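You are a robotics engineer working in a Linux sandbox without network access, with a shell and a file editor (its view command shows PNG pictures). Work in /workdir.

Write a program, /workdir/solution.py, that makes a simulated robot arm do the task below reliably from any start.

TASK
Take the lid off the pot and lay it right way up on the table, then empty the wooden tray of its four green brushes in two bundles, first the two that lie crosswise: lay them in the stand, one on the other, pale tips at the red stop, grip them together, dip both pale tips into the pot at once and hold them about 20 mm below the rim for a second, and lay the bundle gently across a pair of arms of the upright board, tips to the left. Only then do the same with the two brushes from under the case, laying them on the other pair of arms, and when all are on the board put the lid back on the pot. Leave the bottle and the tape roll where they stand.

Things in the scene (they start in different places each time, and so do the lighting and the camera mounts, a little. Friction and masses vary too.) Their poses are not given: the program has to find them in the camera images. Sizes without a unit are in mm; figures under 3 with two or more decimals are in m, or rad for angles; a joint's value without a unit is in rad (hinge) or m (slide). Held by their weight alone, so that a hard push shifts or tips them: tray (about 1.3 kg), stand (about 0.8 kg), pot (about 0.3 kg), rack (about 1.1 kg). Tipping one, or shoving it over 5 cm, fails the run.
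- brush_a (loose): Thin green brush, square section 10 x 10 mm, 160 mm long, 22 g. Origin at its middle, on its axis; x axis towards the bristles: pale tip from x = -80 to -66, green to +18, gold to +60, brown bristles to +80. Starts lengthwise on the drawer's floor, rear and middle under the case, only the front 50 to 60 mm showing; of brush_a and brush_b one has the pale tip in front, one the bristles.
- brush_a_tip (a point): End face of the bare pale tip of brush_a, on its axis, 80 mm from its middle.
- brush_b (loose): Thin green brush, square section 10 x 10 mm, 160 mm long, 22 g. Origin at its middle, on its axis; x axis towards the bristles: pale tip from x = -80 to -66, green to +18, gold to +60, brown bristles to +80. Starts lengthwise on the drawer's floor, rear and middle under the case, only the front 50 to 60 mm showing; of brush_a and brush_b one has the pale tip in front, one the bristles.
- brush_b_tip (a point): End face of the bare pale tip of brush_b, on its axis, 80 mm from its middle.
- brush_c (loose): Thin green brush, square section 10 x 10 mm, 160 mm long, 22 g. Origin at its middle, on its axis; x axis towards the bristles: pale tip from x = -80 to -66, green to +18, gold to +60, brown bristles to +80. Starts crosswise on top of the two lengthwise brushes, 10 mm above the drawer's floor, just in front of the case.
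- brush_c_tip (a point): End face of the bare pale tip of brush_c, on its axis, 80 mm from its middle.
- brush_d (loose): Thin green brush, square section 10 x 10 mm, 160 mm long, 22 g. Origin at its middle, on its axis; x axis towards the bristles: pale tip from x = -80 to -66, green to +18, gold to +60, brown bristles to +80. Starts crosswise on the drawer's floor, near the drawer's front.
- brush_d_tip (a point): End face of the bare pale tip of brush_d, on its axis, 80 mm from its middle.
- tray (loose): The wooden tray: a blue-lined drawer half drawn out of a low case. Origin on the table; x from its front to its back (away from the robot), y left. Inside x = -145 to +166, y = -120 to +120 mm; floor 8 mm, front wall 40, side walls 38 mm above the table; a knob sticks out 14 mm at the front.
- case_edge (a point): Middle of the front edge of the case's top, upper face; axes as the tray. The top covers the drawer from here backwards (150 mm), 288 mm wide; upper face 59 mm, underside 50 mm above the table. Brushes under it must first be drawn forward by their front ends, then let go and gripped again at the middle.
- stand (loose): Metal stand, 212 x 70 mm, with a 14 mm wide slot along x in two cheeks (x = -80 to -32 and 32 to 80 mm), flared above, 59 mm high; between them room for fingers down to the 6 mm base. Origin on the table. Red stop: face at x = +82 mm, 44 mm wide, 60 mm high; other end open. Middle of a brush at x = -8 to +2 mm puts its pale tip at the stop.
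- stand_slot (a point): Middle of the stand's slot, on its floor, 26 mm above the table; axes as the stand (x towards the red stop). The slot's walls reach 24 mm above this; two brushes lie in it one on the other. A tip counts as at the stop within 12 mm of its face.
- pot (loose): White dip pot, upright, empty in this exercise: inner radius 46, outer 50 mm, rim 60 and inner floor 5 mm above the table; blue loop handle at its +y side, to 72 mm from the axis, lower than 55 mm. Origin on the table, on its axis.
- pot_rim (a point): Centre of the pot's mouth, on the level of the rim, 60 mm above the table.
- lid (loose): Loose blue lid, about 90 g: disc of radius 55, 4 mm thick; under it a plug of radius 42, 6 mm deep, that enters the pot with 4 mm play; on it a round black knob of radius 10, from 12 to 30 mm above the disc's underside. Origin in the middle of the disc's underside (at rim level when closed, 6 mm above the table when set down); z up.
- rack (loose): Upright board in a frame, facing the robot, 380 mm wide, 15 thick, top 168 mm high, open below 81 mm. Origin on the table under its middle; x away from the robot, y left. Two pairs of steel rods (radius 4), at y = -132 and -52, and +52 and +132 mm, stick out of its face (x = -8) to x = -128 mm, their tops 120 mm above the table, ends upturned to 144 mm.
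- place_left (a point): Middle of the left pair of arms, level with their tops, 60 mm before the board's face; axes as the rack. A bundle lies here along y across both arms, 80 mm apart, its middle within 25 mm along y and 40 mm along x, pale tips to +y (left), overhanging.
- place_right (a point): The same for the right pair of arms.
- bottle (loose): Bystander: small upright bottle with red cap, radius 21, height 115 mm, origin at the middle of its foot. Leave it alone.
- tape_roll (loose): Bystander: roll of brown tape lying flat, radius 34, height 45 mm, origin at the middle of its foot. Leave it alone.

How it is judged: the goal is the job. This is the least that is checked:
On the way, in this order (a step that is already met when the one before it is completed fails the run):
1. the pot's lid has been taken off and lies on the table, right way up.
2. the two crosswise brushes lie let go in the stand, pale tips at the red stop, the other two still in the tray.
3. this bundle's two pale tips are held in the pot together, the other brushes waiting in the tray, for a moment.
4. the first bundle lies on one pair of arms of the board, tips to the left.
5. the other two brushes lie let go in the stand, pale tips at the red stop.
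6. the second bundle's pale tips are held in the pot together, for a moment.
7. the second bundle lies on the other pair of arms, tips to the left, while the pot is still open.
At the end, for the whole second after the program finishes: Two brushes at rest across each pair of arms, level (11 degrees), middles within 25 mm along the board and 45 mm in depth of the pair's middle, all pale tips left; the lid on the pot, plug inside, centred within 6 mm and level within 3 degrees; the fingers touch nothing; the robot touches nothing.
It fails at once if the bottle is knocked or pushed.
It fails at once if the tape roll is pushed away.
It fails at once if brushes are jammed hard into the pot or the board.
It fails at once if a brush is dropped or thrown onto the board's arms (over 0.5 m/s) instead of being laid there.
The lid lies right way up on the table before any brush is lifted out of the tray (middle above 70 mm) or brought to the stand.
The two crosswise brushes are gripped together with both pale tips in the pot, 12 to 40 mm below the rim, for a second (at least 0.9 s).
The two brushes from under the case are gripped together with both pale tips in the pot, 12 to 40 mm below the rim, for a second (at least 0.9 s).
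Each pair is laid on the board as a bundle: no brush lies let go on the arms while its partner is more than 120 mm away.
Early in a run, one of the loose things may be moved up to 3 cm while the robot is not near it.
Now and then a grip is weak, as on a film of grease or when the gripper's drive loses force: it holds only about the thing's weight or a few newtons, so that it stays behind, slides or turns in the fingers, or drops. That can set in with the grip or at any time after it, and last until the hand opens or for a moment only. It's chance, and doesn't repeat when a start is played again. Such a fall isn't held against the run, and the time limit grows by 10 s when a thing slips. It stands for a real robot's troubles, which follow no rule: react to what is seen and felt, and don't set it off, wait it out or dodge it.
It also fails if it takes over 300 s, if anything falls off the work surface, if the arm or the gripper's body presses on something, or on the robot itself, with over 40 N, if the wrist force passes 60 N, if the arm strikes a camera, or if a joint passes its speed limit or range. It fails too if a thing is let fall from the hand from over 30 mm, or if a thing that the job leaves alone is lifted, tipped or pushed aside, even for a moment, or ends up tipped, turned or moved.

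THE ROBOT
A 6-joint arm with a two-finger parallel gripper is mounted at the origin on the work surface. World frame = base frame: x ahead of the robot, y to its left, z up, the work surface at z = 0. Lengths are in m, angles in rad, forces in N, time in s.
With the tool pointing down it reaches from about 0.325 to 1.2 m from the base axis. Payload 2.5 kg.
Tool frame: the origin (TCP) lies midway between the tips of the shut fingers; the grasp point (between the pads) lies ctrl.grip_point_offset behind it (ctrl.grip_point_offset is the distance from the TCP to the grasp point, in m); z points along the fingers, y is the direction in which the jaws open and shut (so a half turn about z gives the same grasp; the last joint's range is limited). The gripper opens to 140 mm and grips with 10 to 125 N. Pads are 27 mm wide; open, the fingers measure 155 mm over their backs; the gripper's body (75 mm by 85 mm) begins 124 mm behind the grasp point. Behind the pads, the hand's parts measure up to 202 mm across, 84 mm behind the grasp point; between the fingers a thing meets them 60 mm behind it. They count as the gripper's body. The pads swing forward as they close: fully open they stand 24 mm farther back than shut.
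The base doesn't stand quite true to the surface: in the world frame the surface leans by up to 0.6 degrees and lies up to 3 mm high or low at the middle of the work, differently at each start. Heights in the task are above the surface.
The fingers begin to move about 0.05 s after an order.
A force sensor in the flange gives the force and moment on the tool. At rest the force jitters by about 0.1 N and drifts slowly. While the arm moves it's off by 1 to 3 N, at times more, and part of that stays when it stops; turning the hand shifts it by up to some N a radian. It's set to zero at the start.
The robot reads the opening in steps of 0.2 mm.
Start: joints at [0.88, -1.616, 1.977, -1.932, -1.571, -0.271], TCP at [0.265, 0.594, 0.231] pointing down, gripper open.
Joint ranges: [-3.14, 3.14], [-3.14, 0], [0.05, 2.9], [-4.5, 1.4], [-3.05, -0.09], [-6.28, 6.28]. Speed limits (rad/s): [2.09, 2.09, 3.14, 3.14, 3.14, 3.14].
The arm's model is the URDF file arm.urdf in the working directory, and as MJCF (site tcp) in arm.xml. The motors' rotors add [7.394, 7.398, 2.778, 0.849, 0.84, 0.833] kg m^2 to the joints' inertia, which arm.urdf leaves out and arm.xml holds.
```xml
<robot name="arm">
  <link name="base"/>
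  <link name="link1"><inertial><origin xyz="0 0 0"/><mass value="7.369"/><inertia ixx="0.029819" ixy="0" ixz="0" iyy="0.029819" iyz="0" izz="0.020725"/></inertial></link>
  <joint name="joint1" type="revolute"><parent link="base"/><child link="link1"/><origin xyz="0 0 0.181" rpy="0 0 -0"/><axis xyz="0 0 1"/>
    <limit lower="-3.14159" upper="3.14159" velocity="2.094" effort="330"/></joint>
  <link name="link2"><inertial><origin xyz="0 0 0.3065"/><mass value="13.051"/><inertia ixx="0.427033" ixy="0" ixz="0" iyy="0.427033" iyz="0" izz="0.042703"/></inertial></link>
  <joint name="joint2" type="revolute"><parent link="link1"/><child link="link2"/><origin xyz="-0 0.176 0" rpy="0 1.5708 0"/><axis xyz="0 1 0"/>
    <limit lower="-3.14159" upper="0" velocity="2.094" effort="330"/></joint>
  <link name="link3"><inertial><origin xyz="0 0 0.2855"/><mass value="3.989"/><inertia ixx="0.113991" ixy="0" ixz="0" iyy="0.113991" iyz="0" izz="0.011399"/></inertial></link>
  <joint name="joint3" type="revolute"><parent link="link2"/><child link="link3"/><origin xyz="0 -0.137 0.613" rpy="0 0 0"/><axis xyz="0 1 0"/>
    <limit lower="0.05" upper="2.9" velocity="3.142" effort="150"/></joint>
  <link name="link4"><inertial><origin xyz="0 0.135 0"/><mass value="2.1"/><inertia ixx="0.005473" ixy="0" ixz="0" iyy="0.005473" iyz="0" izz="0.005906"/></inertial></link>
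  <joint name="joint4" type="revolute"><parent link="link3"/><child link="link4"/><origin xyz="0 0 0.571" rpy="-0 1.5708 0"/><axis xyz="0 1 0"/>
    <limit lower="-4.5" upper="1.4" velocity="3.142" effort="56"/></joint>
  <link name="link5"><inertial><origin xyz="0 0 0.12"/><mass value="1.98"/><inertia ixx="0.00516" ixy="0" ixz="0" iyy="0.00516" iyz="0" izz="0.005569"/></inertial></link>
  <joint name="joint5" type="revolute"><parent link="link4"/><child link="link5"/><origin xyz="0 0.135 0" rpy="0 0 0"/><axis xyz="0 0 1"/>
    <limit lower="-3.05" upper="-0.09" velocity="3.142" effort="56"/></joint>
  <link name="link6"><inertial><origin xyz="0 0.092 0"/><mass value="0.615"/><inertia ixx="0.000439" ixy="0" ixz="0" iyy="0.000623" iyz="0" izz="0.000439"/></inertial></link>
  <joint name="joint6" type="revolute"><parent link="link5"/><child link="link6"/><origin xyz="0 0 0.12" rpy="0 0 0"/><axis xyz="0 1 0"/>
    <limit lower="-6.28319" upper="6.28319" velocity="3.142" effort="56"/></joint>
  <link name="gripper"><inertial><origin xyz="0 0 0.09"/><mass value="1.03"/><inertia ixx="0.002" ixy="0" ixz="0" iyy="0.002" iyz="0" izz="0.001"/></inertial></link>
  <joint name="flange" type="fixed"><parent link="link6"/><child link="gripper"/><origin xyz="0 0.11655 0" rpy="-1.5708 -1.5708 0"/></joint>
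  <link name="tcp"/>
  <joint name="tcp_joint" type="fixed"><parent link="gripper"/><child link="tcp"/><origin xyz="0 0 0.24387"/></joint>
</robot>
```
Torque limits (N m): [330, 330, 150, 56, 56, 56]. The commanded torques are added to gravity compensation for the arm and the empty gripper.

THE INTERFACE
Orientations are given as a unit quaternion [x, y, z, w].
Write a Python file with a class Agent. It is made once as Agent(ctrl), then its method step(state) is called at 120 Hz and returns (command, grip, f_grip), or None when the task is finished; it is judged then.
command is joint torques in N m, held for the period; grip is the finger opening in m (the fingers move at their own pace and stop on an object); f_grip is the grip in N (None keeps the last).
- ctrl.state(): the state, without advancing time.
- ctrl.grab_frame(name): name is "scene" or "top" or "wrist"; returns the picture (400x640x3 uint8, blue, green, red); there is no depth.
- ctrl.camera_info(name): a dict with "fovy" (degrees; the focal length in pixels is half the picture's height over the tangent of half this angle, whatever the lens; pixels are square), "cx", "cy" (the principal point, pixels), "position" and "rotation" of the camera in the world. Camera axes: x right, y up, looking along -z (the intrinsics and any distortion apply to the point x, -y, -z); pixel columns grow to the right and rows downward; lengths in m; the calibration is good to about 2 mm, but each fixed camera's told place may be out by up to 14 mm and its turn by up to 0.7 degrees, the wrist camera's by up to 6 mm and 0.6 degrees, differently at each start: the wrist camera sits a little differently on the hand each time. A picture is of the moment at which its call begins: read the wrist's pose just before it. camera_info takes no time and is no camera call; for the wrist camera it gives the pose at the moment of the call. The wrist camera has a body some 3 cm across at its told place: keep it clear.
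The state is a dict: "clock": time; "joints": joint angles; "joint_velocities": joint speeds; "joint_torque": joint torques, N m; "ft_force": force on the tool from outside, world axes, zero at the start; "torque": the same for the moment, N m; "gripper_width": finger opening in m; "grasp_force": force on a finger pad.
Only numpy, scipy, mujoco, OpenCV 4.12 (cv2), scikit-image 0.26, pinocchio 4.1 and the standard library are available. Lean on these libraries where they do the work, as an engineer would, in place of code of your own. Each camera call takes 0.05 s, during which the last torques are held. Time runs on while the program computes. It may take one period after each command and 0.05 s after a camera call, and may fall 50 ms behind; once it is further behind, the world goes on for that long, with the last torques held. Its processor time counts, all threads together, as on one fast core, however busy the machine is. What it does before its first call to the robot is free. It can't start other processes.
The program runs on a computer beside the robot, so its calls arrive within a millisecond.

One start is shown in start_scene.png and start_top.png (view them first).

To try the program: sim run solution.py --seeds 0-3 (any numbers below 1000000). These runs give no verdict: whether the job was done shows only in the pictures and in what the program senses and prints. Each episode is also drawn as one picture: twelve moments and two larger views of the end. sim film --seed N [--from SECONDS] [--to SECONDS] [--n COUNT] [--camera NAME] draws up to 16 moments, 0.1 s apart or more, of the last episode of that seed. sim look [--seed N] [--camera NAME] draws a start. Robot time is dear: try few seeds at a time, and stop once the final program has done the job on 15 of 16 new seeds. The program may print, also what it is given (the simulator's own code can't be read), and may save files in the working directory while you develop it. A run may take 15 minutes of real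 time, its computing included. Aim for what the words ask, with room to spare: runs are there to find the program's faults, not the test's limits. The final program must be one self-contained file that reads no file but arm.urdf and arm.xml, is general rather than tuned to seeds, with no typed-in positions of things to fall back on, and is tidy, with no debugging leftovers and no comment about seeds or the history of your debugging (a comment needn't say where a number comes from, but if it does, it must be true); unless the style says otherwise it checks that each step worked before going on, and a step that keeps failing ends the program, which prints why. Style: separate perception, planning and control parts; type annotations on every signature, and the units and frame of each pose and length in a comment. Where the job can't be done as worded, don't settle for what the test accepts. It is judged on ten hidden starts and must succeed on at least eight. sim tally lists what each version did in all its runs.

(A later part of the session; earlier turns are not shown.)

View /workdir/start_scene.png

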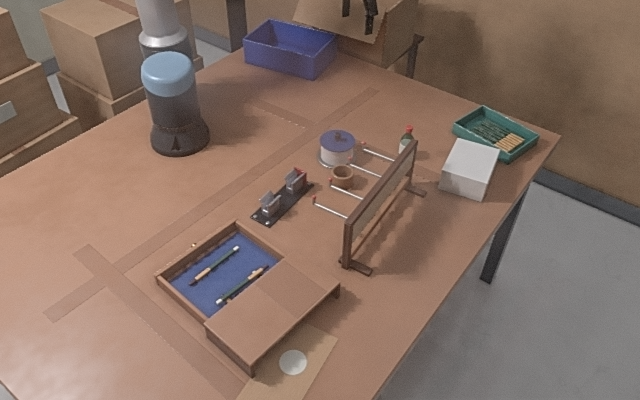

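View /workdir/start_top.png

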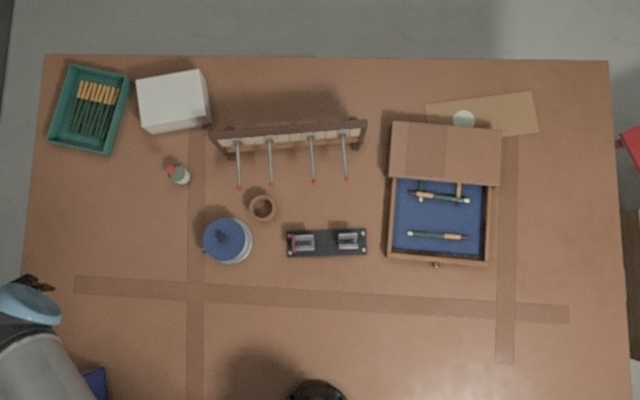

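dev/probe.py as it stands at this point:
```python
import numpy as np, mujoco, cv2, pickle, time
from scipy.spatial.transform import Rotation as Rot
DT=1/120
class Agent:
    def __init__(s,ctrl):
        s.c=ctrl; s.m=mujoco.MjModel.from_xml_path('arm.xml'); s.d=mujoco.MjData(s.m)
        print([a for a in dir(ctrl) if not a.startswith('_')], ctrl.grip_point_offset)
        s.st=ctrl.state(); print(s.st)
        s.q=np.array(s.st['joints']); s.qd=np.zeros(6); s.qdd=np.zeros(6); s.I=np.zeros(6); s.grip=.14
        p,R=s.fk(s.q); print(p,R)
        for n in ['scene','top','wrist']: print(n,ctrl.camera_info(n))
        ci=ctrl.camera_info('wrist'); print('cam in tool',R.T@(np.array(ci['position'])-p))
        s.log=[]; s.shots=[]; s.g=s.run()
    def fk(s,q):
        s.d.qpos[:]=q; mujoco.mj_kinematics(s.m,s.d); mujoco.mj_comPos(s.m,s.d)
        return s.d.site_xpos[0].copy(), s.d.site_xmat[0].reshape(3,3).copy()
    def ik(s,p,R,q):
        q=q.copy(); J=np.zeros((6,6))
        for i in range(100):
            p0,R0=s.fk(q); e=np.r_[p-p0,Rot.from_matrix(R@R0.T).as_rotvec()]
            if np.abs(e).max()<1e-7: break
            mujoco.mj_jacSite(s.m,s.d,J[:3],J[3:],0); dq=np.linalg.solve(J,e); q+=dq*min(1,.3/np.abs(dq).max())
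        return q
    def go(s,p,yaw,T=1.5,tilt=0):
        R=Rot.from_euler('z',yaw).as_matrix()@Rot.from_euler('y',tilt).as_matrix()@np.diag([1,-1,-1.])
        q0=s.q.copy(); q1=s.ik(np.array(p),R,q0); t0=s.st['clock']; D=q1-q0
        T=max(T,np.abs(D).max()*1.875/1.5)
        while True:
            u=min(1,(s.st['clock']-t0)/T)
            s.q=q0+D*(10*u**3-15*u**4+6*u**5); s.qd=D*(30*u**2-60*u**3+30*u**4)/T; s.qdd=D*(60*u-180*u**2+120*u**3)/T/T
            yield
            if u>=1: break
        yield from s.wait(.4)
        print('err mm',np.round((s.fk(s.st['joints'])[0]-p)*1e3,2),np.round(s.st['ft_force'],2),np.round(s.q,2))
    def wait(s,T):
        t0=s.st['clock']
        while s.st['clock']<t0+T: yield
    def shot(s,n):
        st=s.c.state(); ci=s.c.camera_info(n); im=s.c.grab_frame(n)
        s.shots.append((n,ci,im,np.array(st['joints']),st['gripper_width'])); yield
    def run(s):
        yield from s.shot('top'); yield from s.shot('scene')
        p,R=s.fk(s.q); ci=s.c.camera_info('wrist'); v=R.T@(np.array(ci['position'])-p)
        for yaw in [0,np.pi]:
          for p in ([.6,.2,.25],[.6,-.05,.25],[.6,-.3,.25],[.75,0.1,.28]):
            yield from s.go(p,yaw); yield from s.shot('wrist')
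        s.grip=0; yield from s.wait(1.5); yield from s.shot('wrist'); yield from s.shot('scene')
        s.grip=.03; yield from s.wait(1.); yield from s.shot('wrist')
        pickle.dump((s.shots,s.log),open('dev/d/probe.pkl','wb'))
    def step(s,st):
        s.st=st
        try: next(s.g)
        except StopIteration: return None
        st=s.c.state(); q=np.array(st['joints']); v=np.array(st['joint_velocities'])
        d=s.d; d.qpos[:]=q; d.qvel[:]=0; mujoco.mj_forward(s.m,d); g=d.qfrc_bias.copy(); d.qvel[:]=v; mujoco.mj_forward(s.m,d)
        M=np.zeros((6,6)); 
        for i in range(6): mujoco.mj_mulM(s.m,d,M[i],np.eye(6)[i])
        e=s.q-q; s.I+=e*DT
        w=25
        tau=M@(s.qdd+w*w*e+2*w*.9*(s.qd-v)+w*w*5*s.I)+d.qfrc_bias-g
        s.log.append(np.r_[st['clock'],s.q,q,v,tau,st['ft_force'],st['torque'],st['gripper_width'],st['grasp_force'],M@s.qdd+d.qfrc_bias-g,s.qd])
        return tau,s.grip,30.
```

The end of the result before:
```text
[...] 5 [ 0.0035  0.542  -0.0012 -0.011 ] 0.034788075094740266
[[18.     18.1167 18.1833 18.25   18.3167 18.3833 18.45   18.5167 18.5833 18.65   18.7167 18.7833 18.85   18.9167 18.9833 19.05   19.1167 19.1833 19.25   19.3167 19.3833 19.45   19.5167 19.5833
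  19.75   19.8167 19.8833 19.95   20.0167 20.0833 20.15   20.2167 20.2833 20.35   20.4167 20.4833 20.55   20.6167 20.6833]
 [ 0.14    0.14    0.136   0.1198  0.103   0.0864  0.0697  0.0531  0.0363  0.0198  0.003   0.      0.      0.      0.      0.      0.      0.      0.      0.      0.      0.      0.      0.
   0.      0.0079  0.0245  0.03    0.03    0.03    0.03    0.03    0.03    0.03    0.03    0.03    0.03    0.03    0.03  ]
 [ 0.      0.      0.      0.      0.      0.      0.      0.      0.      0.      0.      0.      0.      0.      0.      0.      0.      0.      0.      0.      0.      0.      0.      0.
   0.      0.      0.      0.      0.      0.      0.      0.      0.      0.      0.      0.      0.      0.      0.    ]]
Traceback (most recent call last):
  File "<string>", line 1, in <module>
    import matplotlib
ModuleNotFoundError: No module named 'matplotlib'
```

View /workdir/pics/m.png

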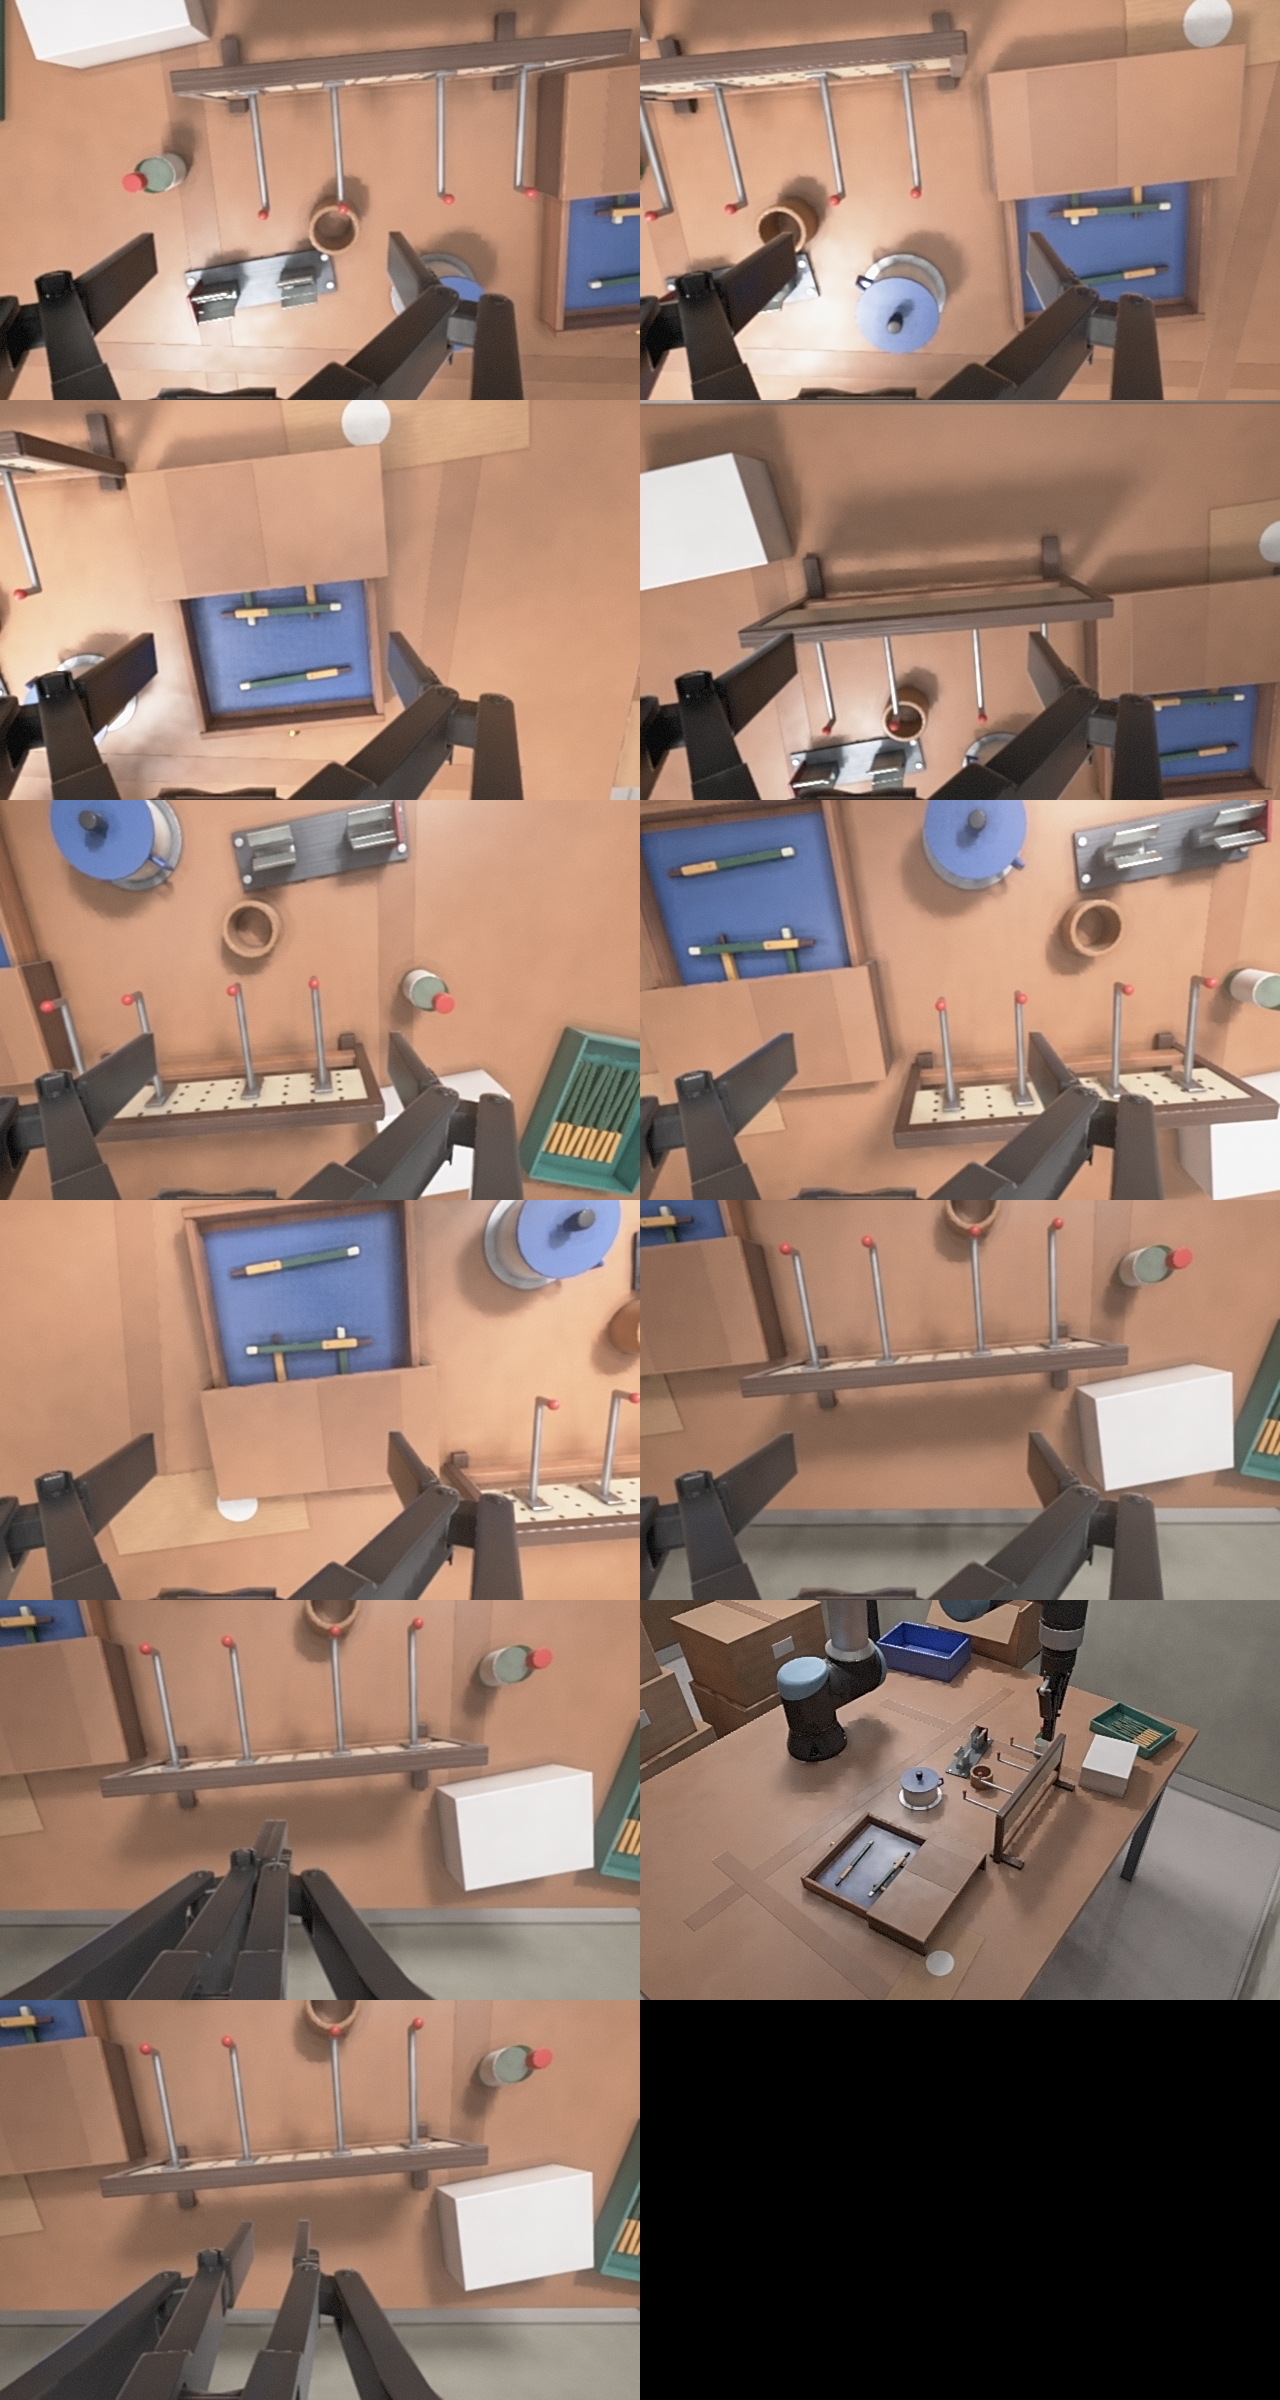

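```bash
cd /workdir; cat > dev/a1.py <<'EOF'
import cv2,numpy as np,pickle
sh,log=pickle.load(open('dev/d/probe.pkl','rb'))
L=np.array(log); np.set_printoptions(precision=3,suppress=True,linewidth=200)
rest=(np.abs(L[:,39:45]).max(1)==0)
i=0
while i<len(L):
    if rest[i]:
        j=i
        while j<len(L) and rest[j]: j+=1
        if j-i>30: print(L[i,0],j-i,L[i+12:j,19:25].mean(0),L[i+12:j,25:28].mean(0))
        i=j
    i+=1
print(L[200:420:6][:,[0,25,26,27]].T)
ims=[cv2.resize(sh[2][2][230:350,160:360],None,fx=3,fy=3,interpolation=cv2.INTER_CUBIC),cv2.resize(sh[4][2][180:300,200:400],None,fx=3,fy=3,interpolation=cv2.INTER_CUBIC),
cv2.resize(sh[6][2][0:120,220:420],None,fx=3,fy=3,interpolation=cv2.INTER_CUBIC),cv2.resize(sh[3][2][240:360,170:370],None,fx=3,fy=3,interpolation=cv2.INTER_CUBIC),
cv2.resize(sh[10][2][200:320,170:370],None,fx=3,fy=3,interpolation=cv2.INTER_CUBIC),cv2.resize(sh[12][2][200:320,170:370],None,fx=3,fy=3,interpolation=cv2.INTER_CUBIC)]
cv2.imwrite('pics/m.png',np.vstack([np.hstack(ims[i:i+2]) for i in range(0,len(ims),2)]))
EOF
python3 dev/a1.py; MUJOCO_GL=osmesa python3 -c "
import mujoco; m=mujoco.MjModel.from_xml_path('arm.xml'); r=mujoco.Renderer(m); print('ok')" 2>&1 | tail -1;  MUJOCO_GL=egl python3 -c "
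import mujoco; print(mujoco.__version__); m=mujoco.MjModel.from_xml_path('arm.xml'); r=mujoco.Renderer(m); print('ok')" 2>&1 | tail -2; pip list 2>/dev/null
```

View /workdir/pics/m.png

```text
1.6167 51 [-0.067  0.045 -0.034 -0.009  0.003  0.004] [-6.965  0.14  -0.06 ]
3.5833 51 [ 0.005 -0.05   0.01   0.005 -0.004 -0.   ] [-6.588  0.536 -0.385]
5.55 51 [-0.027  0.058  0.073  0.01   0.005 -0.006] [-7.288 -0.118  0.061]
7.5167 52 [ 0.047  0.006 -0.026 -0.    -0.003  0.   ] [-7.399 -0.445  0.014]
11.7417 51 [ 0.08  -0.003  0.005  0.     0.     0.007] [-0.282 10.951 -0.071]
13.7083 51 [ 0.028 -0.02   0.036 -0.004  0.014  0.   ] [-0.49  11.839 -0.212]
15.675 51 [ 0.013  0.027  0.028  0.001 -0.003 -0.004] [-1.028 11.554 -0.303]
17.6417 353 [-0.005  0.016 -0.01  -0.002  0.    -0.   ] [-0.642 11.032 -0.076]
[[ 1.767  1.817  1.867  1.917  1.967  2.017  2.117  2.167  2.217  2.267  2.317  2.367  2.417  2.467  2.517  2.567  2.617  2.667  2.717  2.767  2.817  2.867  2.917  2.967  3.017  3.067  3.117  3.167
   3.217  3.267  3.317  3.367  3.417  3.467  3.517  3.567  3.617]
 [-6.732 -7.064 -7.255 -7.253 -7.177 -7.011 -7.189 -7.17  -6.926 -6.807 -6.929 -6.759 -7.287 -7.295 -7.411 -6.927 -6.069 -6.93  -6.603 -7.774 -7.67  -6.701 -7.496 -7.919 -6.654 -7.898 -6.015 -7.388
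  -6.573 -7.277 -7.616 -7.703 -6.508 -7.017 -7.127 -6.675 -6.446]
 [ 0.163  0.088  0.344  0.14   0.279  0.311  0.142  0.776  0.459  0.958  1.463  1.232  0.428  0.376  1.195  1.173  1.111  0.816 -0.51   0.446 -0.4    0.884 -1.024 -0.386 -0.767 -0.967 -1.284 -0.915
  -0.59  -0.76  -0.763 -0.734 -0.333 -0.605 -0.05   0.251  0.615]
 [-0.036 -0.232  0.069 -0.249 -0.002  0.204 -0.153 -0.531 -0.377  0.32   0.397 -0.003  0.755 -0.182  1.334 -1.014  1.463  1.396  0.402  0.864  1.25  -0.059 -0.307  0.278 -0.448 -0.152  0.389  0.315
  -0.502 -0.232 -0.209 -0.123  0.504  0.162 -0.173 -0.587 -0.402]]
AttributeError: 'NoneType' object has no attribute 'glGetError'
                         ^^^^^^^^^^^^^^^^^^^^^^^^^^^^^^
AttributeError: 'NoneType' object has no attribute 'eglQueryString'
```

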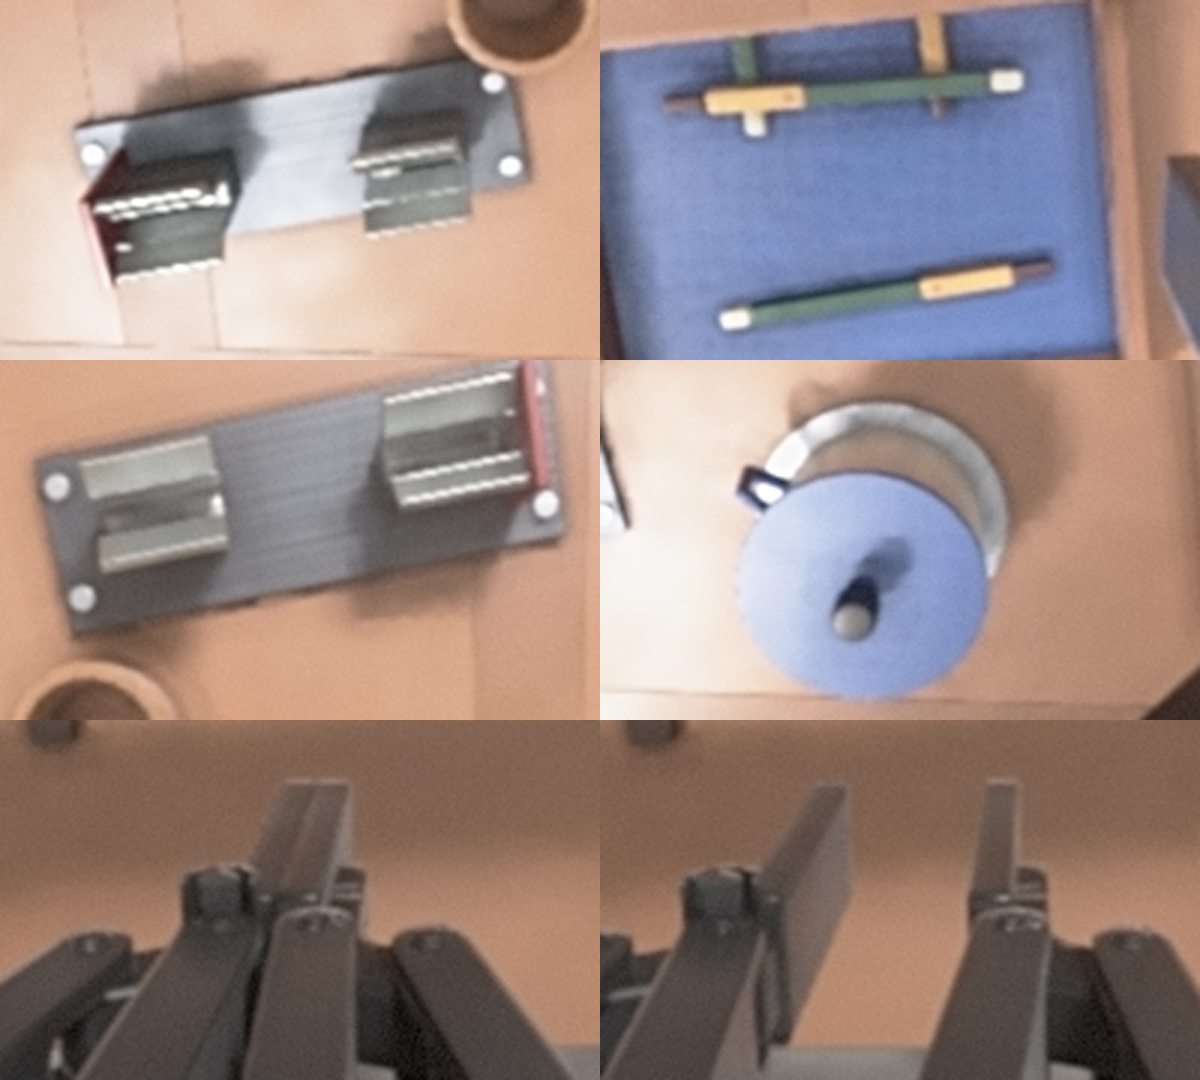

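```bash
cd /workdir; cat > dev/a2.py <<'EOF'
import cv2,numpy as np,pickle
from scipy.spatial.transform import Rotation as Rot
from scipy.optimize import least_squares
np.set_printoptions(precision=4,suppress=True,linewidth=200)
sh,log=pickle.load(open('dev/d/probe.pkl','rb'))
def px(i,u,v): 
    p=sh[i][2][v-1:v+2,u-1:u+2].reshape(-1,3).mean(0).astype(np.uint8); return p,cv2.cvtColor(p[None,None],cv2.COLOR_BGR2HSV)[0,0],cv2.cvtColor(p[None,None],cv2.COLOR_BGR2LAB)[0,0].astype(int)-[0,128,128]
for n,a in dict(ball=(2,263,215),cap=(2,134,182),table=(2,100,120),shadow=(2,180,140),tape=(2,312,225),green=(4,290,211),gold=(4,250,213),pale=(4,335,207),brown=(4,228,214),blue=(4,290,240),lid=(3,240,330),base=(2,260,280),base2=(6,310,45),stop=(6,399,20),wood=(4,372,250),bottle=(2,158,175)).items(): print(n,*px(*a))
def balls(im):
    f=im.astype(np.float32); b,g,r=cv2.split(f)
    s=(r-2*g+b)/(r+g+b+30)
    m=(s>.12).astype(np.uint8); n,lab,st,c=cv2.connectedComponentsWithStats(m)
    return s,[(c[i].round(1),st[i,4]) for i in range(1,n) if st[i,4]>3]
o=[]
for i in [0,1,2,6]:
    s,b=balls(sh[i][2]); print(i,b); o.append(np.clip(128+s*500,0,255).astype(np.uint8))
cv2.imwrite('pics/m.png',np.vstack([np.hstack(o[:2]),np.hstack(o[2:])]))
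EOF
python3 dev/a2.py
```

View /workdir/pics/m.png

```text
ball [108 112 216] [  1 128 216] [151  40  21]
cap [116 116 235] [  0 129 235] [160  46  22]
table [128 158 211] [ 11 100 211] [177  16  23]
shadow [ 82  98 127] [ 11  90 127] [112   9  14]
tape [134 162 204] [ 12  88 204] [178  12  20]
green [122 128 109] [ 81  38 128] [133  -8   1]
gold [150 209 243] [ 19  98 243] [218   4  34]
pale [222 234 239] [ 21  18 239] [237   0   6]
brown [120 112 128] [165  32 128] [125   8  -2]
blue [186 134 112] [111 101 186] [143   6 -30]
lid [225 192 180] [112  51 225] [199   3 -18]
base [234 227 224] [111  11 234] [230   0  -4]
base2 [145 140 140] [120   9 145] [149   1  -3]
stop [149 149 201] [  0  66 201] [170  20   8]
wood [136 144 181] [  5  63 181] [161  13  10]
bottle [147 160 150] [ 53  21 160] [165  -6   6]
0 [(array([627.4, 150.9]), np.int32(1389)), (array([169.8, 188.3]), np.int32(40))]
1 [(array([336.8,  15.2]), np.int32(4)), (array([284.9,  45.9]), np.int32(2396)), (array([360.8,  32. ]), np.int32(4)), (array([237.2,  39. ]), np.int32(4)), (array([333.5,  46.2]), np.int32(4)), (array([331.3,  49.8]), np.int32(6)), (array([227.8,  53.4]), np.int32(8)), (array([244.2,  55.3]), np.int32(17)), (array([334.7,  50.9]), np.int32(7)), (array([339.4,  53.8]), np.int32(10)), (array([328.2,  55. ]), np.int32(4)), (array([346.2,  56.2]), np.int32(6)), (array([257.6,  60.9]), np.int32(12)), (array([275.6,  61. ]), np.int32(8)), (array([320.2,  60.1]), np.int32(8)), (array([291.4,  66.1]), np.int32(13)), (array([283.9,  65.4]), np.int32(10)), (array([322.8,  65.5]), np.int32(4)), (array([281.5,  69.2]), np.int32(4)), (array([315.8,  72.2]), np.int32(4)), (array([345.8, 126.6]), np.int32(22)), (array([403.1, 127. ]), np.int32(41)), (array([351. , 134.1]), np.int32(23)), (array([371.5, 138.5]), np.int32(4)), (array([358.5, 154. ]), np.int32(6)), (array([155.5, 156.8]), np.int32(4)), (array([416.6, 169.8]), np.int32(5)), (array([340.3, 171.2]), np.int32(6)), (array([339.5, 174.3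]), np.int32(12)), (array([279. , 176.2]), np.int32(14)), (array([414.8, 184.2]), np.int32(5)), (array([424.6, 188.1]), np.int32(10)), (array([324.4, 192.3]), np.int32(7)), (array([229. , 217.1]), np.int32(8)), (array([243.5, 227.5]), np.int32(14)), (array([246.5, 224.8]), np.int32(6)), (array([255.5, 228.5]), np.int32(4)), (array([255.5, 233. ]), np.int32(4)), (array([267.3, 238.3]), np.int32(18)), (array([281.2, 243.2]), np.int32(6)), (array([341.7, 265.3]), np.int32(22)), (array([356.1, 261.4]), np.int32(7)), (array([376. , 267.1]), np.int32(7)), (array([173.5, 278.5]), np.int32(4))]
2 [(array([133.8, 181.9]), np.int32(390)), (array([530.5, 192. ]), np.int32(130)), (array([448.1, 199.1]), np.int32(97)), (array([343.1, 207.8]), np.int32(99)), (array([262.8, 214.4]), np.int32(82)), (array([195.8, 288.9]), np.int32(61)), (array([195.4, 307.2]), np.int32(49)), (array([196.6, 315.9]), np.int32(7))]
6 [(array([395.5,  19.8]), np.int32(10)), (array([313.5, 183.2]), np.int32(95)), (array([232.2, 190.1]), np.int32(106)), (array([127.2, 199.2]), np.int32(124)), (array([443.3, 203.3]), np.int32(350)), (array([ 46.5, 206.1]), np.int32(203))]
```

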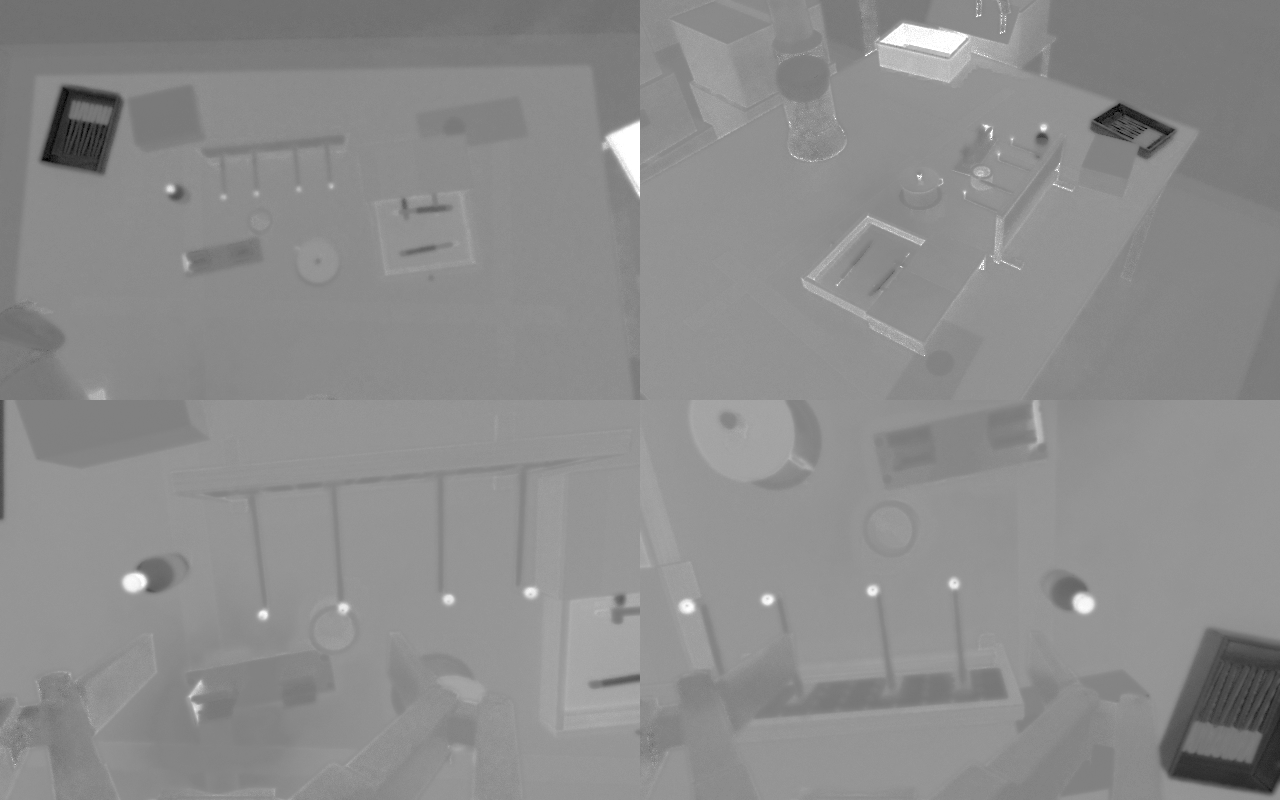

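```bash
cd /workdir; python3 - <<'EOF'
s=open('dev/probe.py').read()
a=s.index("        for yaw in [0,np.pi]:"); b=s.index("    def step(s,st):")
s=s[:a]+'''        from math import radians as r
        for p,yaw,t in (([.60,.17,.27],120,-15),([.60,.10,.25],180,0),([.62,.1,.25],180,25),([.60,0,.27],90,15),([.58,.1,.25],0,0),([.50,.16,.16],10,0),([.50,-.02,.16],10,0),([.55,-.33,.14],10,0)):
            yield from s.go(p,r(yaw),1.,r(t)); yield from s.shot('wrist')
        import os; n=len([f for f in os.listdir('dev/d') if f.startswith('sv')])
        pickle.dump((s.shots,s.log),open('dev/d/sv_%d.pkl'%int(s.shots[0][1]['fovy']*1e4),'wb'))
'''+s[b:]
s=s.replace("yield from s.wait(.4)","yield from s.wait(.15)").replace("print(","(lambda *a:0)(")
open('dev/probe2.py','w').write(s)
EOF
time sim run dev/probe2.py --seeds 2-6; ls dev/d
```

```text
seed 2: ran (14.87 s)
  peaks (forces smoothed over 0.04 s; joint_speed as a share of its limit): {'wrist_N': 3.11, 'joint_speed': 0.48}
seed 3: ran (14.87 s)
  peaks (forces smoothed over 0.04 s; joint_speed as a share of its limit): {'wrist_N': 3.08, 'joint_speed': 0.48}
seed 4: ran (14.87 s)
  peaks (forces smoothed over 0.04 s; joint_speed as a share of its limit): {'wrist_N': 3.11, 'joint_speed': 0.48}
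seed 5: ran (14.87 s)
  peaks (forces smoothed over 0.04 s; joint_speed as a share of its limit): {'wrist_N': 3.12, 'joint_speed': 0.48}
seed 6: ran (14.87 s)
  peaks (forces smoothed over 0.04 s; joint_speed as a share of its limit): {'wrist_N': 3.14, 'joint_speed': 0.48}
seed 2 drawn, picture: /workdir/pics/film_6_2.png
seed 3 drawn, picture: /workdir/pics/film_6_3.png
seed 4 drawn, picture: /workdir/pics/film_6_4.png
seed 5 drawn, picture: /workdir/pics/film_6_5.png
seed 6 drawn, picture: /workdir/pics/film_6_6.png
5 run
probe.pkl
sv_467459.pkl

real	1m3.069s
user	0m0.050s
sys	0m0.010s
```

```bash
cd /workdir; python3 -c "
import cv2,numpy as np,pickle
sh,log=pickle.load(open('dev/d/sv_467459.pkl','rb'))
ims=[s[2] for s in sh]; ims+= [ims[0]*0]*(len(ims)%2)
for s in sh[:3]: print(s[1])
cv2.imwrite('pics/m.png',np.vstack([np.hstack(ims[i:i+2]) for i in range(0,len(ims),2)]))"
```

View /workdir/pics/m.png

```text
{'fovy': 46.745938270954255, 'cx': 321.77318182288457, 'cy': 198.87305005934556, 'position': array([ 0.4227926 , -0.02178251,  1.24121847]), 'rotation': array([ 0.04802015, -0.04980561, -0.7005238 ,  0.71026746])}
{'fovy': 41.02887424070823, 'cx': 320.7500229393841, 'cy': 191.57135423608804, 'position': array([ 1.18530745, -0.84478419,  1.06708949]), 'rotation': array([0.38147907, 0.12300323, 0.28497307, 0.87070906])}
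{'fovy': 59.40669903803177, 'cx': 314.7842477832538, 'cy': 198.474758095545, 'position': array([0.60890001, 0.19831143, 0.50745598]), 'rotation': array([0.01068553, 0.00326112, 0.258737  , 0.9658832 ])}
```

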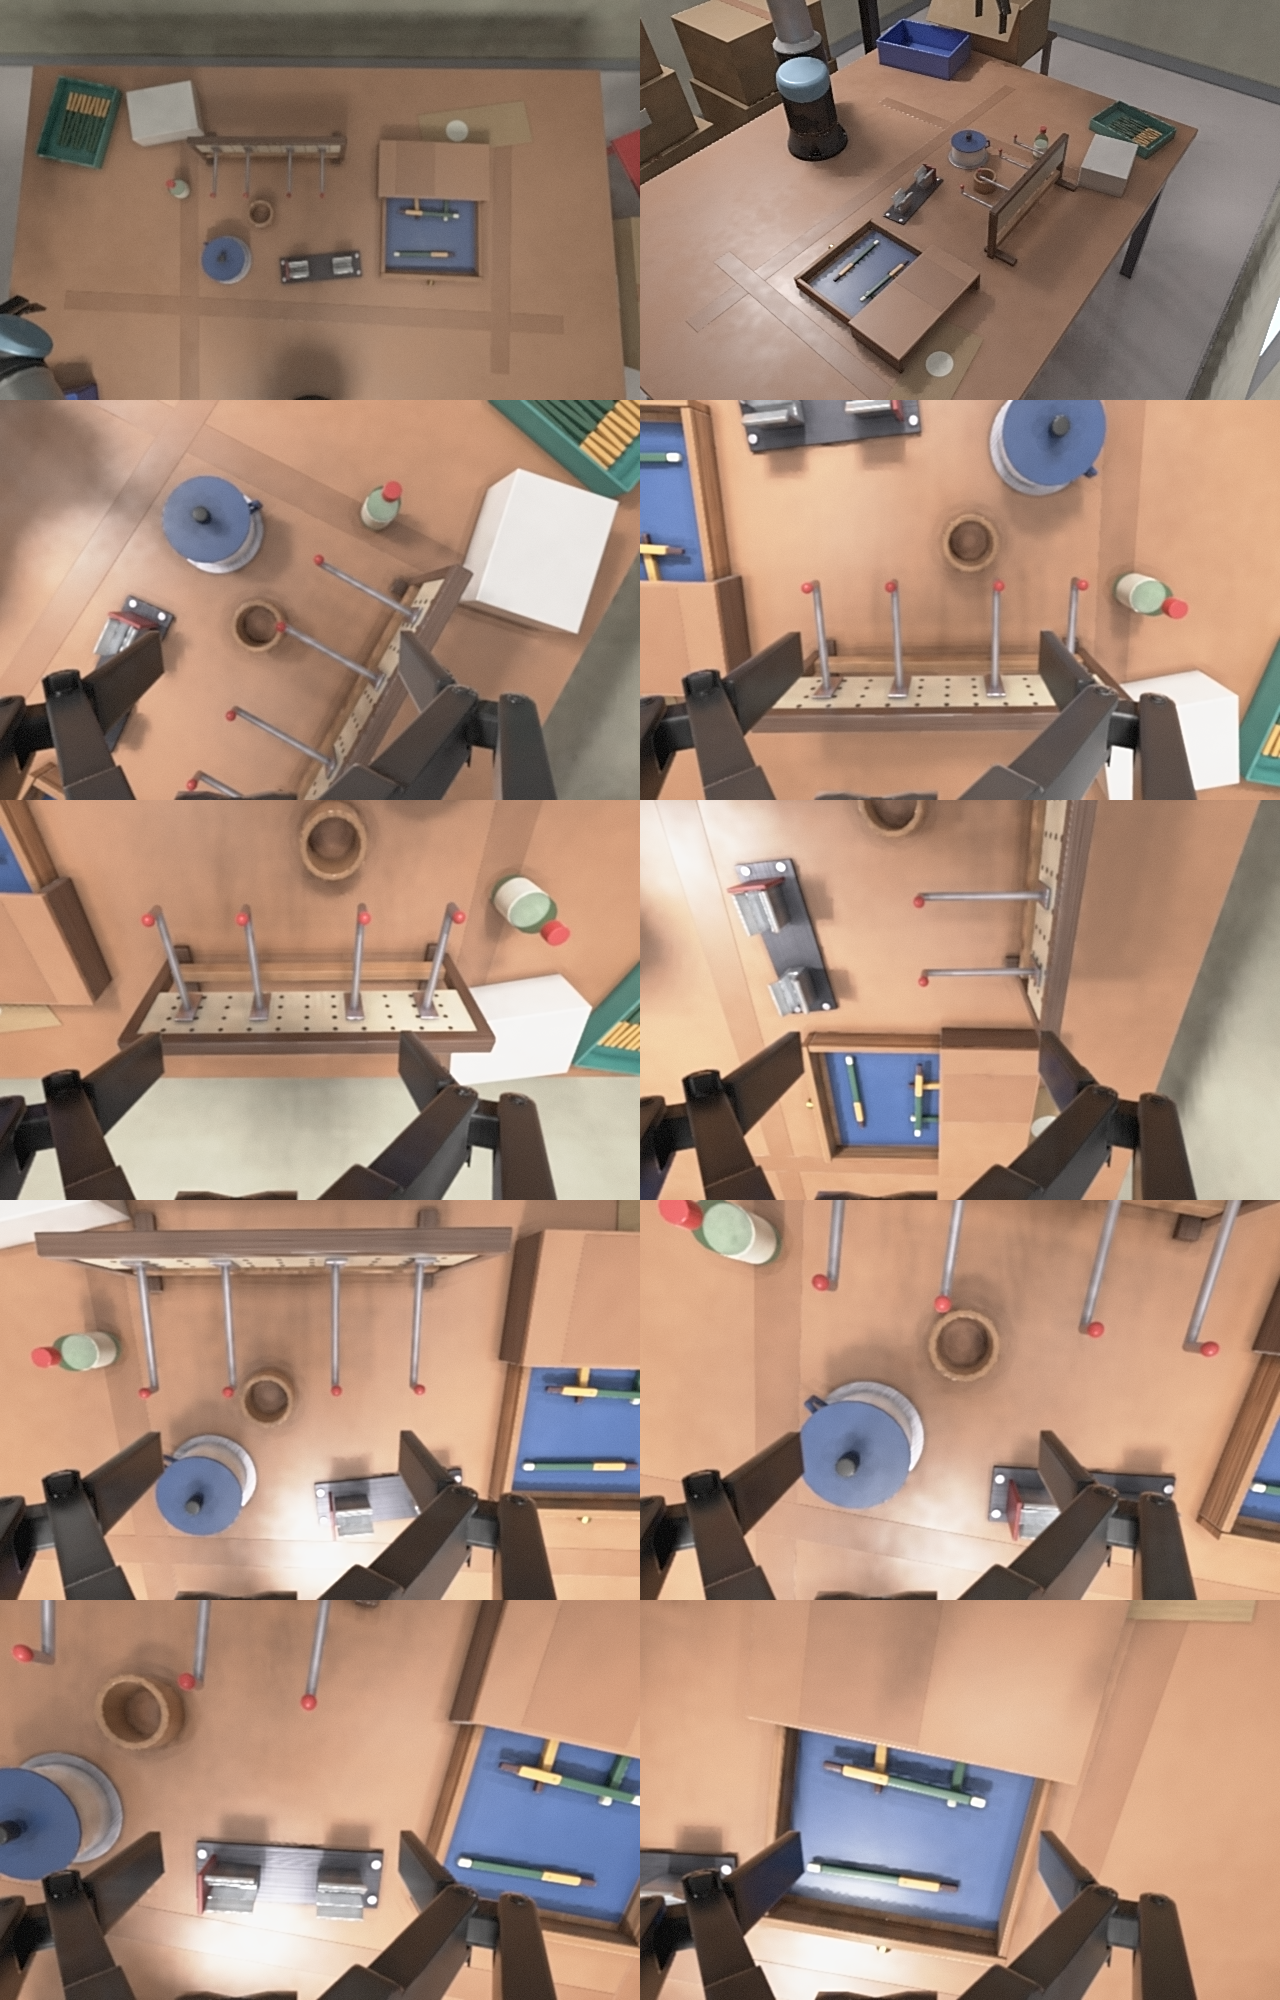

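```bash
cd /workdir; cat > dev/a3.py <<'EOF'
import cv2,numpy as np,pickle,mujoco
from scipy.spatial.transform import Rotation as Rot
from scipy.optimize import least_squares
np.set_printoptions(precision=4,suppress=True,linewidth=200)
sh,log=pickle.load(open('dev/d/sv_467459.pkl','rb'))
def red(im):
    b,g,r=cv2.split(im.astype(np.float32)); return (r-2*g+b)/(r+g+b+30)
def proj(ci,P,x=np.zeros(7)):
    R=Rot.from_quat(ci['rotation']); c=ci['position']+R.apply(x[:3]); R=R*Rot.from_rotvec(x[3:6])
    p=R.inv().apply(P-c); f=200/np.tan(np.radians(ci['fovy'])/2)*(1+x[6])
    return np.c_[ci['cx']+f*p[:,0]/-p[:,2],ci['cy']-f*p[:,1]/-p[:,2]]
def blobs(im):
    s=red(im); n,lab,st,c=cv2.connectedComponentsWithStats((s>.11).astype(np.uint8)); o=[]
    for i in range(1,n):
        if st[i,4]<30: continue
        y,x=np.nonzero(lab==i); w=np.minimum(s[y,x],.17)-.11; o.append([x@w/w.sum(),y@w/w.sum()])
    return np.array(o)
def back(ci,uv,z):
    f=200/np.tan(np.radians(ci['fovy'])/2); d=Rot.from_quat(ci['rotation']).apply(np.c_[(uv[:,0]-ci['cx'])/f,-(uv[:,1]-ci['cy'])/f,-np.ones(len(uv))])
    return ci['position']+d*((z-ci['position'][2])/d[:,2])[:,None]
P=back(sh[3][1],blobs(sh[3][2]),.143); P=P[np.argsort(P[:,1])][:4]; print(P)
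obs=[]
for k in range(2,9):
    b=blobs(sh[k][2]); uv=proj(sh[k][1],P)
    for j in range(4):
        d=np.linalg.norm(b-uv[j],axis=1)
        if d.min()<25: obs.append((k,j,b[d.argmin()]))
for usef in (0,1):
  def res(x):
    y=x[:7].copy(); y[6]*=usef
    return np.concatenate([proj(sh[k][1],x[7:].reshape(4,3)[j:j+1],y)[0]-uv for k,j,uv in obs]+[x[:7]/np.r_[[.004]*3,[.007]*3,.01]*.25])
  r=least_squares(res,np.r_[np.zeros(7),P.ravel()],loss='soft_l1',f_scale=.4)
  print(len(obs),r.x[:7],r.fun[:-7].std(),np.abs(r.fun).max()); B=r.x[7:].reshape(4,3); print(B,np.linalg.norm(np.diff(B,axis=0),axis=1))
  print('sd',np.sqrt(np.diag(np.linalg.inv(r.jac.T@r.jac)))[:10]*250)
  if not usef: X=r.x[:7].copy()
# ortho
def ortho(k,c,z,w=.14,h=.14,res=.0005):
    xs=c[0]+h-np.arange(int(2*h/res))*res; ys=c[1]+w-np.arange(int(2*w/res))*res
    G=np.stack(np.meshgrid(xs,ys,indexing='ij')+(np.full((len(xs),len(ys)),z),),-1)
    uv=proj(sh[k][1],G.reshape(-1,3),X).reshape(len(xs),len(ys),2).astype(np.float32)
    return cv2.remap(sh[k][2],uv[...,0],uv[...,1],cv2.INTER_CUBIC)
print(back(sh[8][1],np.array([[290,275.]]),.006),back(sh[9][1],np.array([[265,230.]]),.008))
def tri(pairs):
    r=least_squares(lambda p:np.concatenate([proj(sh[k][1],p[None],X)[0]-uv for k,uv in pairs]),[.5,0,0]); return r.x,r.fun
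print('screw',tri([(8,(203,254)),(5,(141,67)),(3,(272,21))]))
print('screw',tri([(8,(376,265)),(5,(188,203)),(3,(113,38))]))
print('knob',tri([(2,(200,114)),(3,(421,25)),(7,(208,268)),(6,(194,306))]))
print('cap',tri([(2,(393,91)),(3,(536,208)),(4,(555,133)),(6,(43,157))]))
cv2.imwrite('pics/m.png',np.vstack([np.hstack([ortho(8,(.465,-.01),.006),ortho(5,(.465,-.01),.006)]),np.hstack([ortho(9,(.55,-.32),.008),ortho(9,(.55,-.32),.059)])]))
EOF
python3 dev/a3.py
```

View /workdir/pics/m.png

```text
[[ 0.5892 -0.0212  0.143 ]
 [ 0.5882  0.0593  0.143 ]
 [ 0.4308  0.0712  0.143 ]
 [ 0.5871  0.1636  0.143 ]]
21 [-0.002  -0.0001 -0.0052  0.0026 -0.0034 -0.0031  0.    ] 0.11227444022976266 0.3270940242718511
[[ 0.5888 -0.0211  0.1396]
 [ 0.5881  0.0589  0.1399]
 [ 0.4543  0.0836  0.2241]
 [ 0.5871  0.1626  0.1404]] [0.0801 0.1599 0.1757]
sd [ 0.4125  0.3716  0.2967  1.065   1.2247  0.6737 10.      0.1276  0.1527  0.4053]
21 [-0.002  -0.0001 -0.0053  0.0026 -0.0035 -0.0031 -0.0004] 0.11167218575832967 0.3341426803128279
[[ 0.5888 -0.0211  0.1396]
 [ 0.5881  0.0589  0.1398]
 [ 0.4451  0.0785  0.1898]
 [ 0.5871  0.1626  0.1403]] [0.0801 0.1527 0.1723]
sd [0.4161 0.378  1.0634 1.1307 1.2501 0.6759 3.6358 0.1285 0.1572 0.4209]
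[[ 0.3964 -0.0307  0.006 ]] [[ 0.5043 -0.306   0.008 ]]
screw (array([0.4117, 0.0704, 0.0124]), array([-0.3474, -0.9094,  0.061 ,  0.3648, -0.1314, -0.8383]))
screw (array([ 0.4285, -0.1258,  0.0024]), array([ 0.1231, -1.7657, -1.5926,  1.535 ,  0.694 , -0.4905]))
knob (array([0.4341, 0.2258, 0.0881]), array([-0.6526,  0.0375, -1.7361, -0.2424, -1.2816, -1.0297, -0.5152,  0.4514]))
cap (array([0.6184, 0.3552, 0.1106]), array([-0.8534, -0.437 , -0.338 ,  0.2496,  1.154 ,  0.4837,  0.8398, -0.806 ]))
/workdir/dev/a3.py:34: RuntimeWarning: invalid value encountered in sqrt
  print('sd',np.sqrt(np.diag(np.linalg.inv(r.jac.T@r.jac)))[:10]*250)
```

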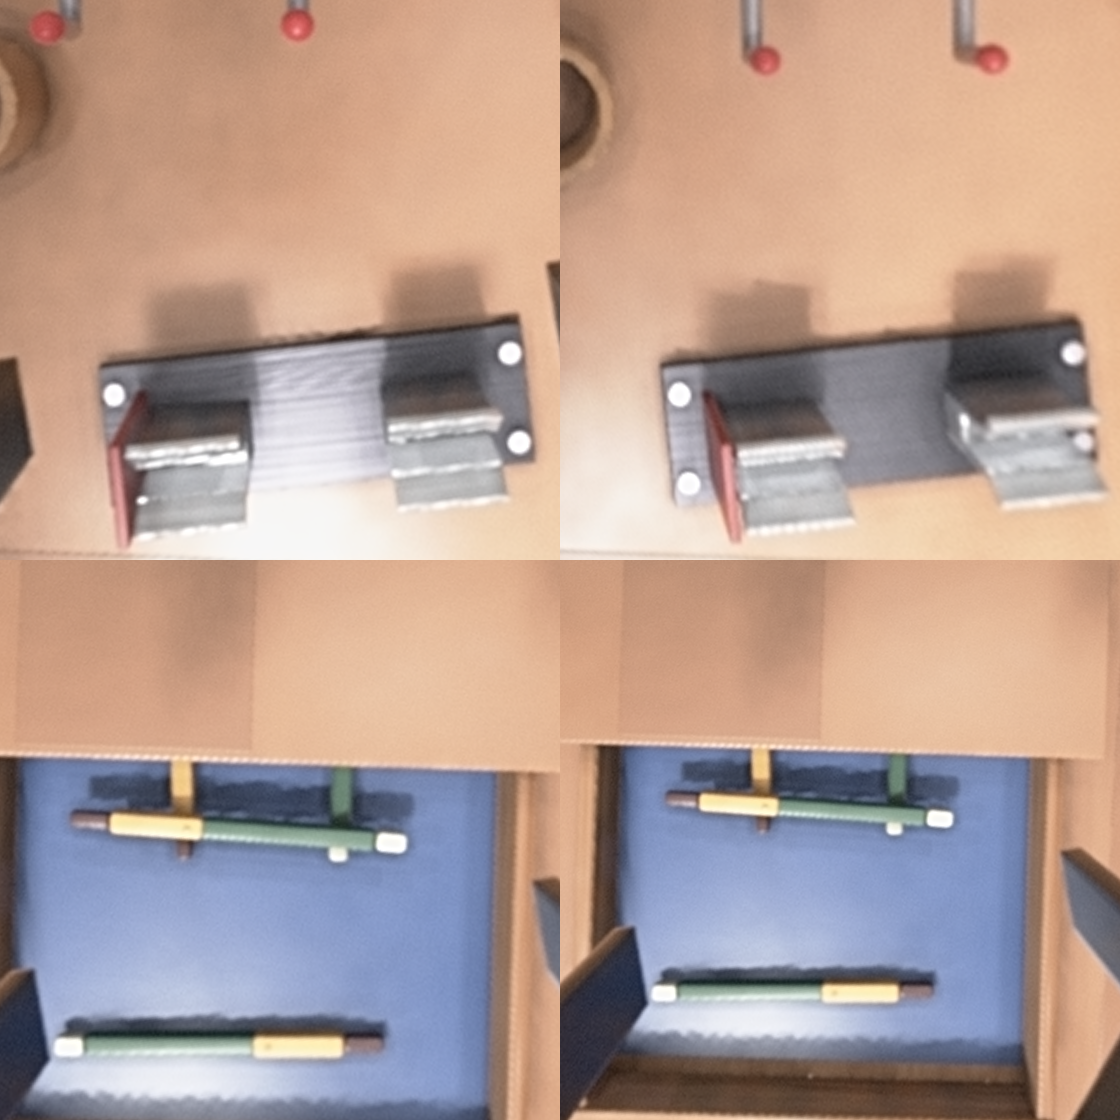

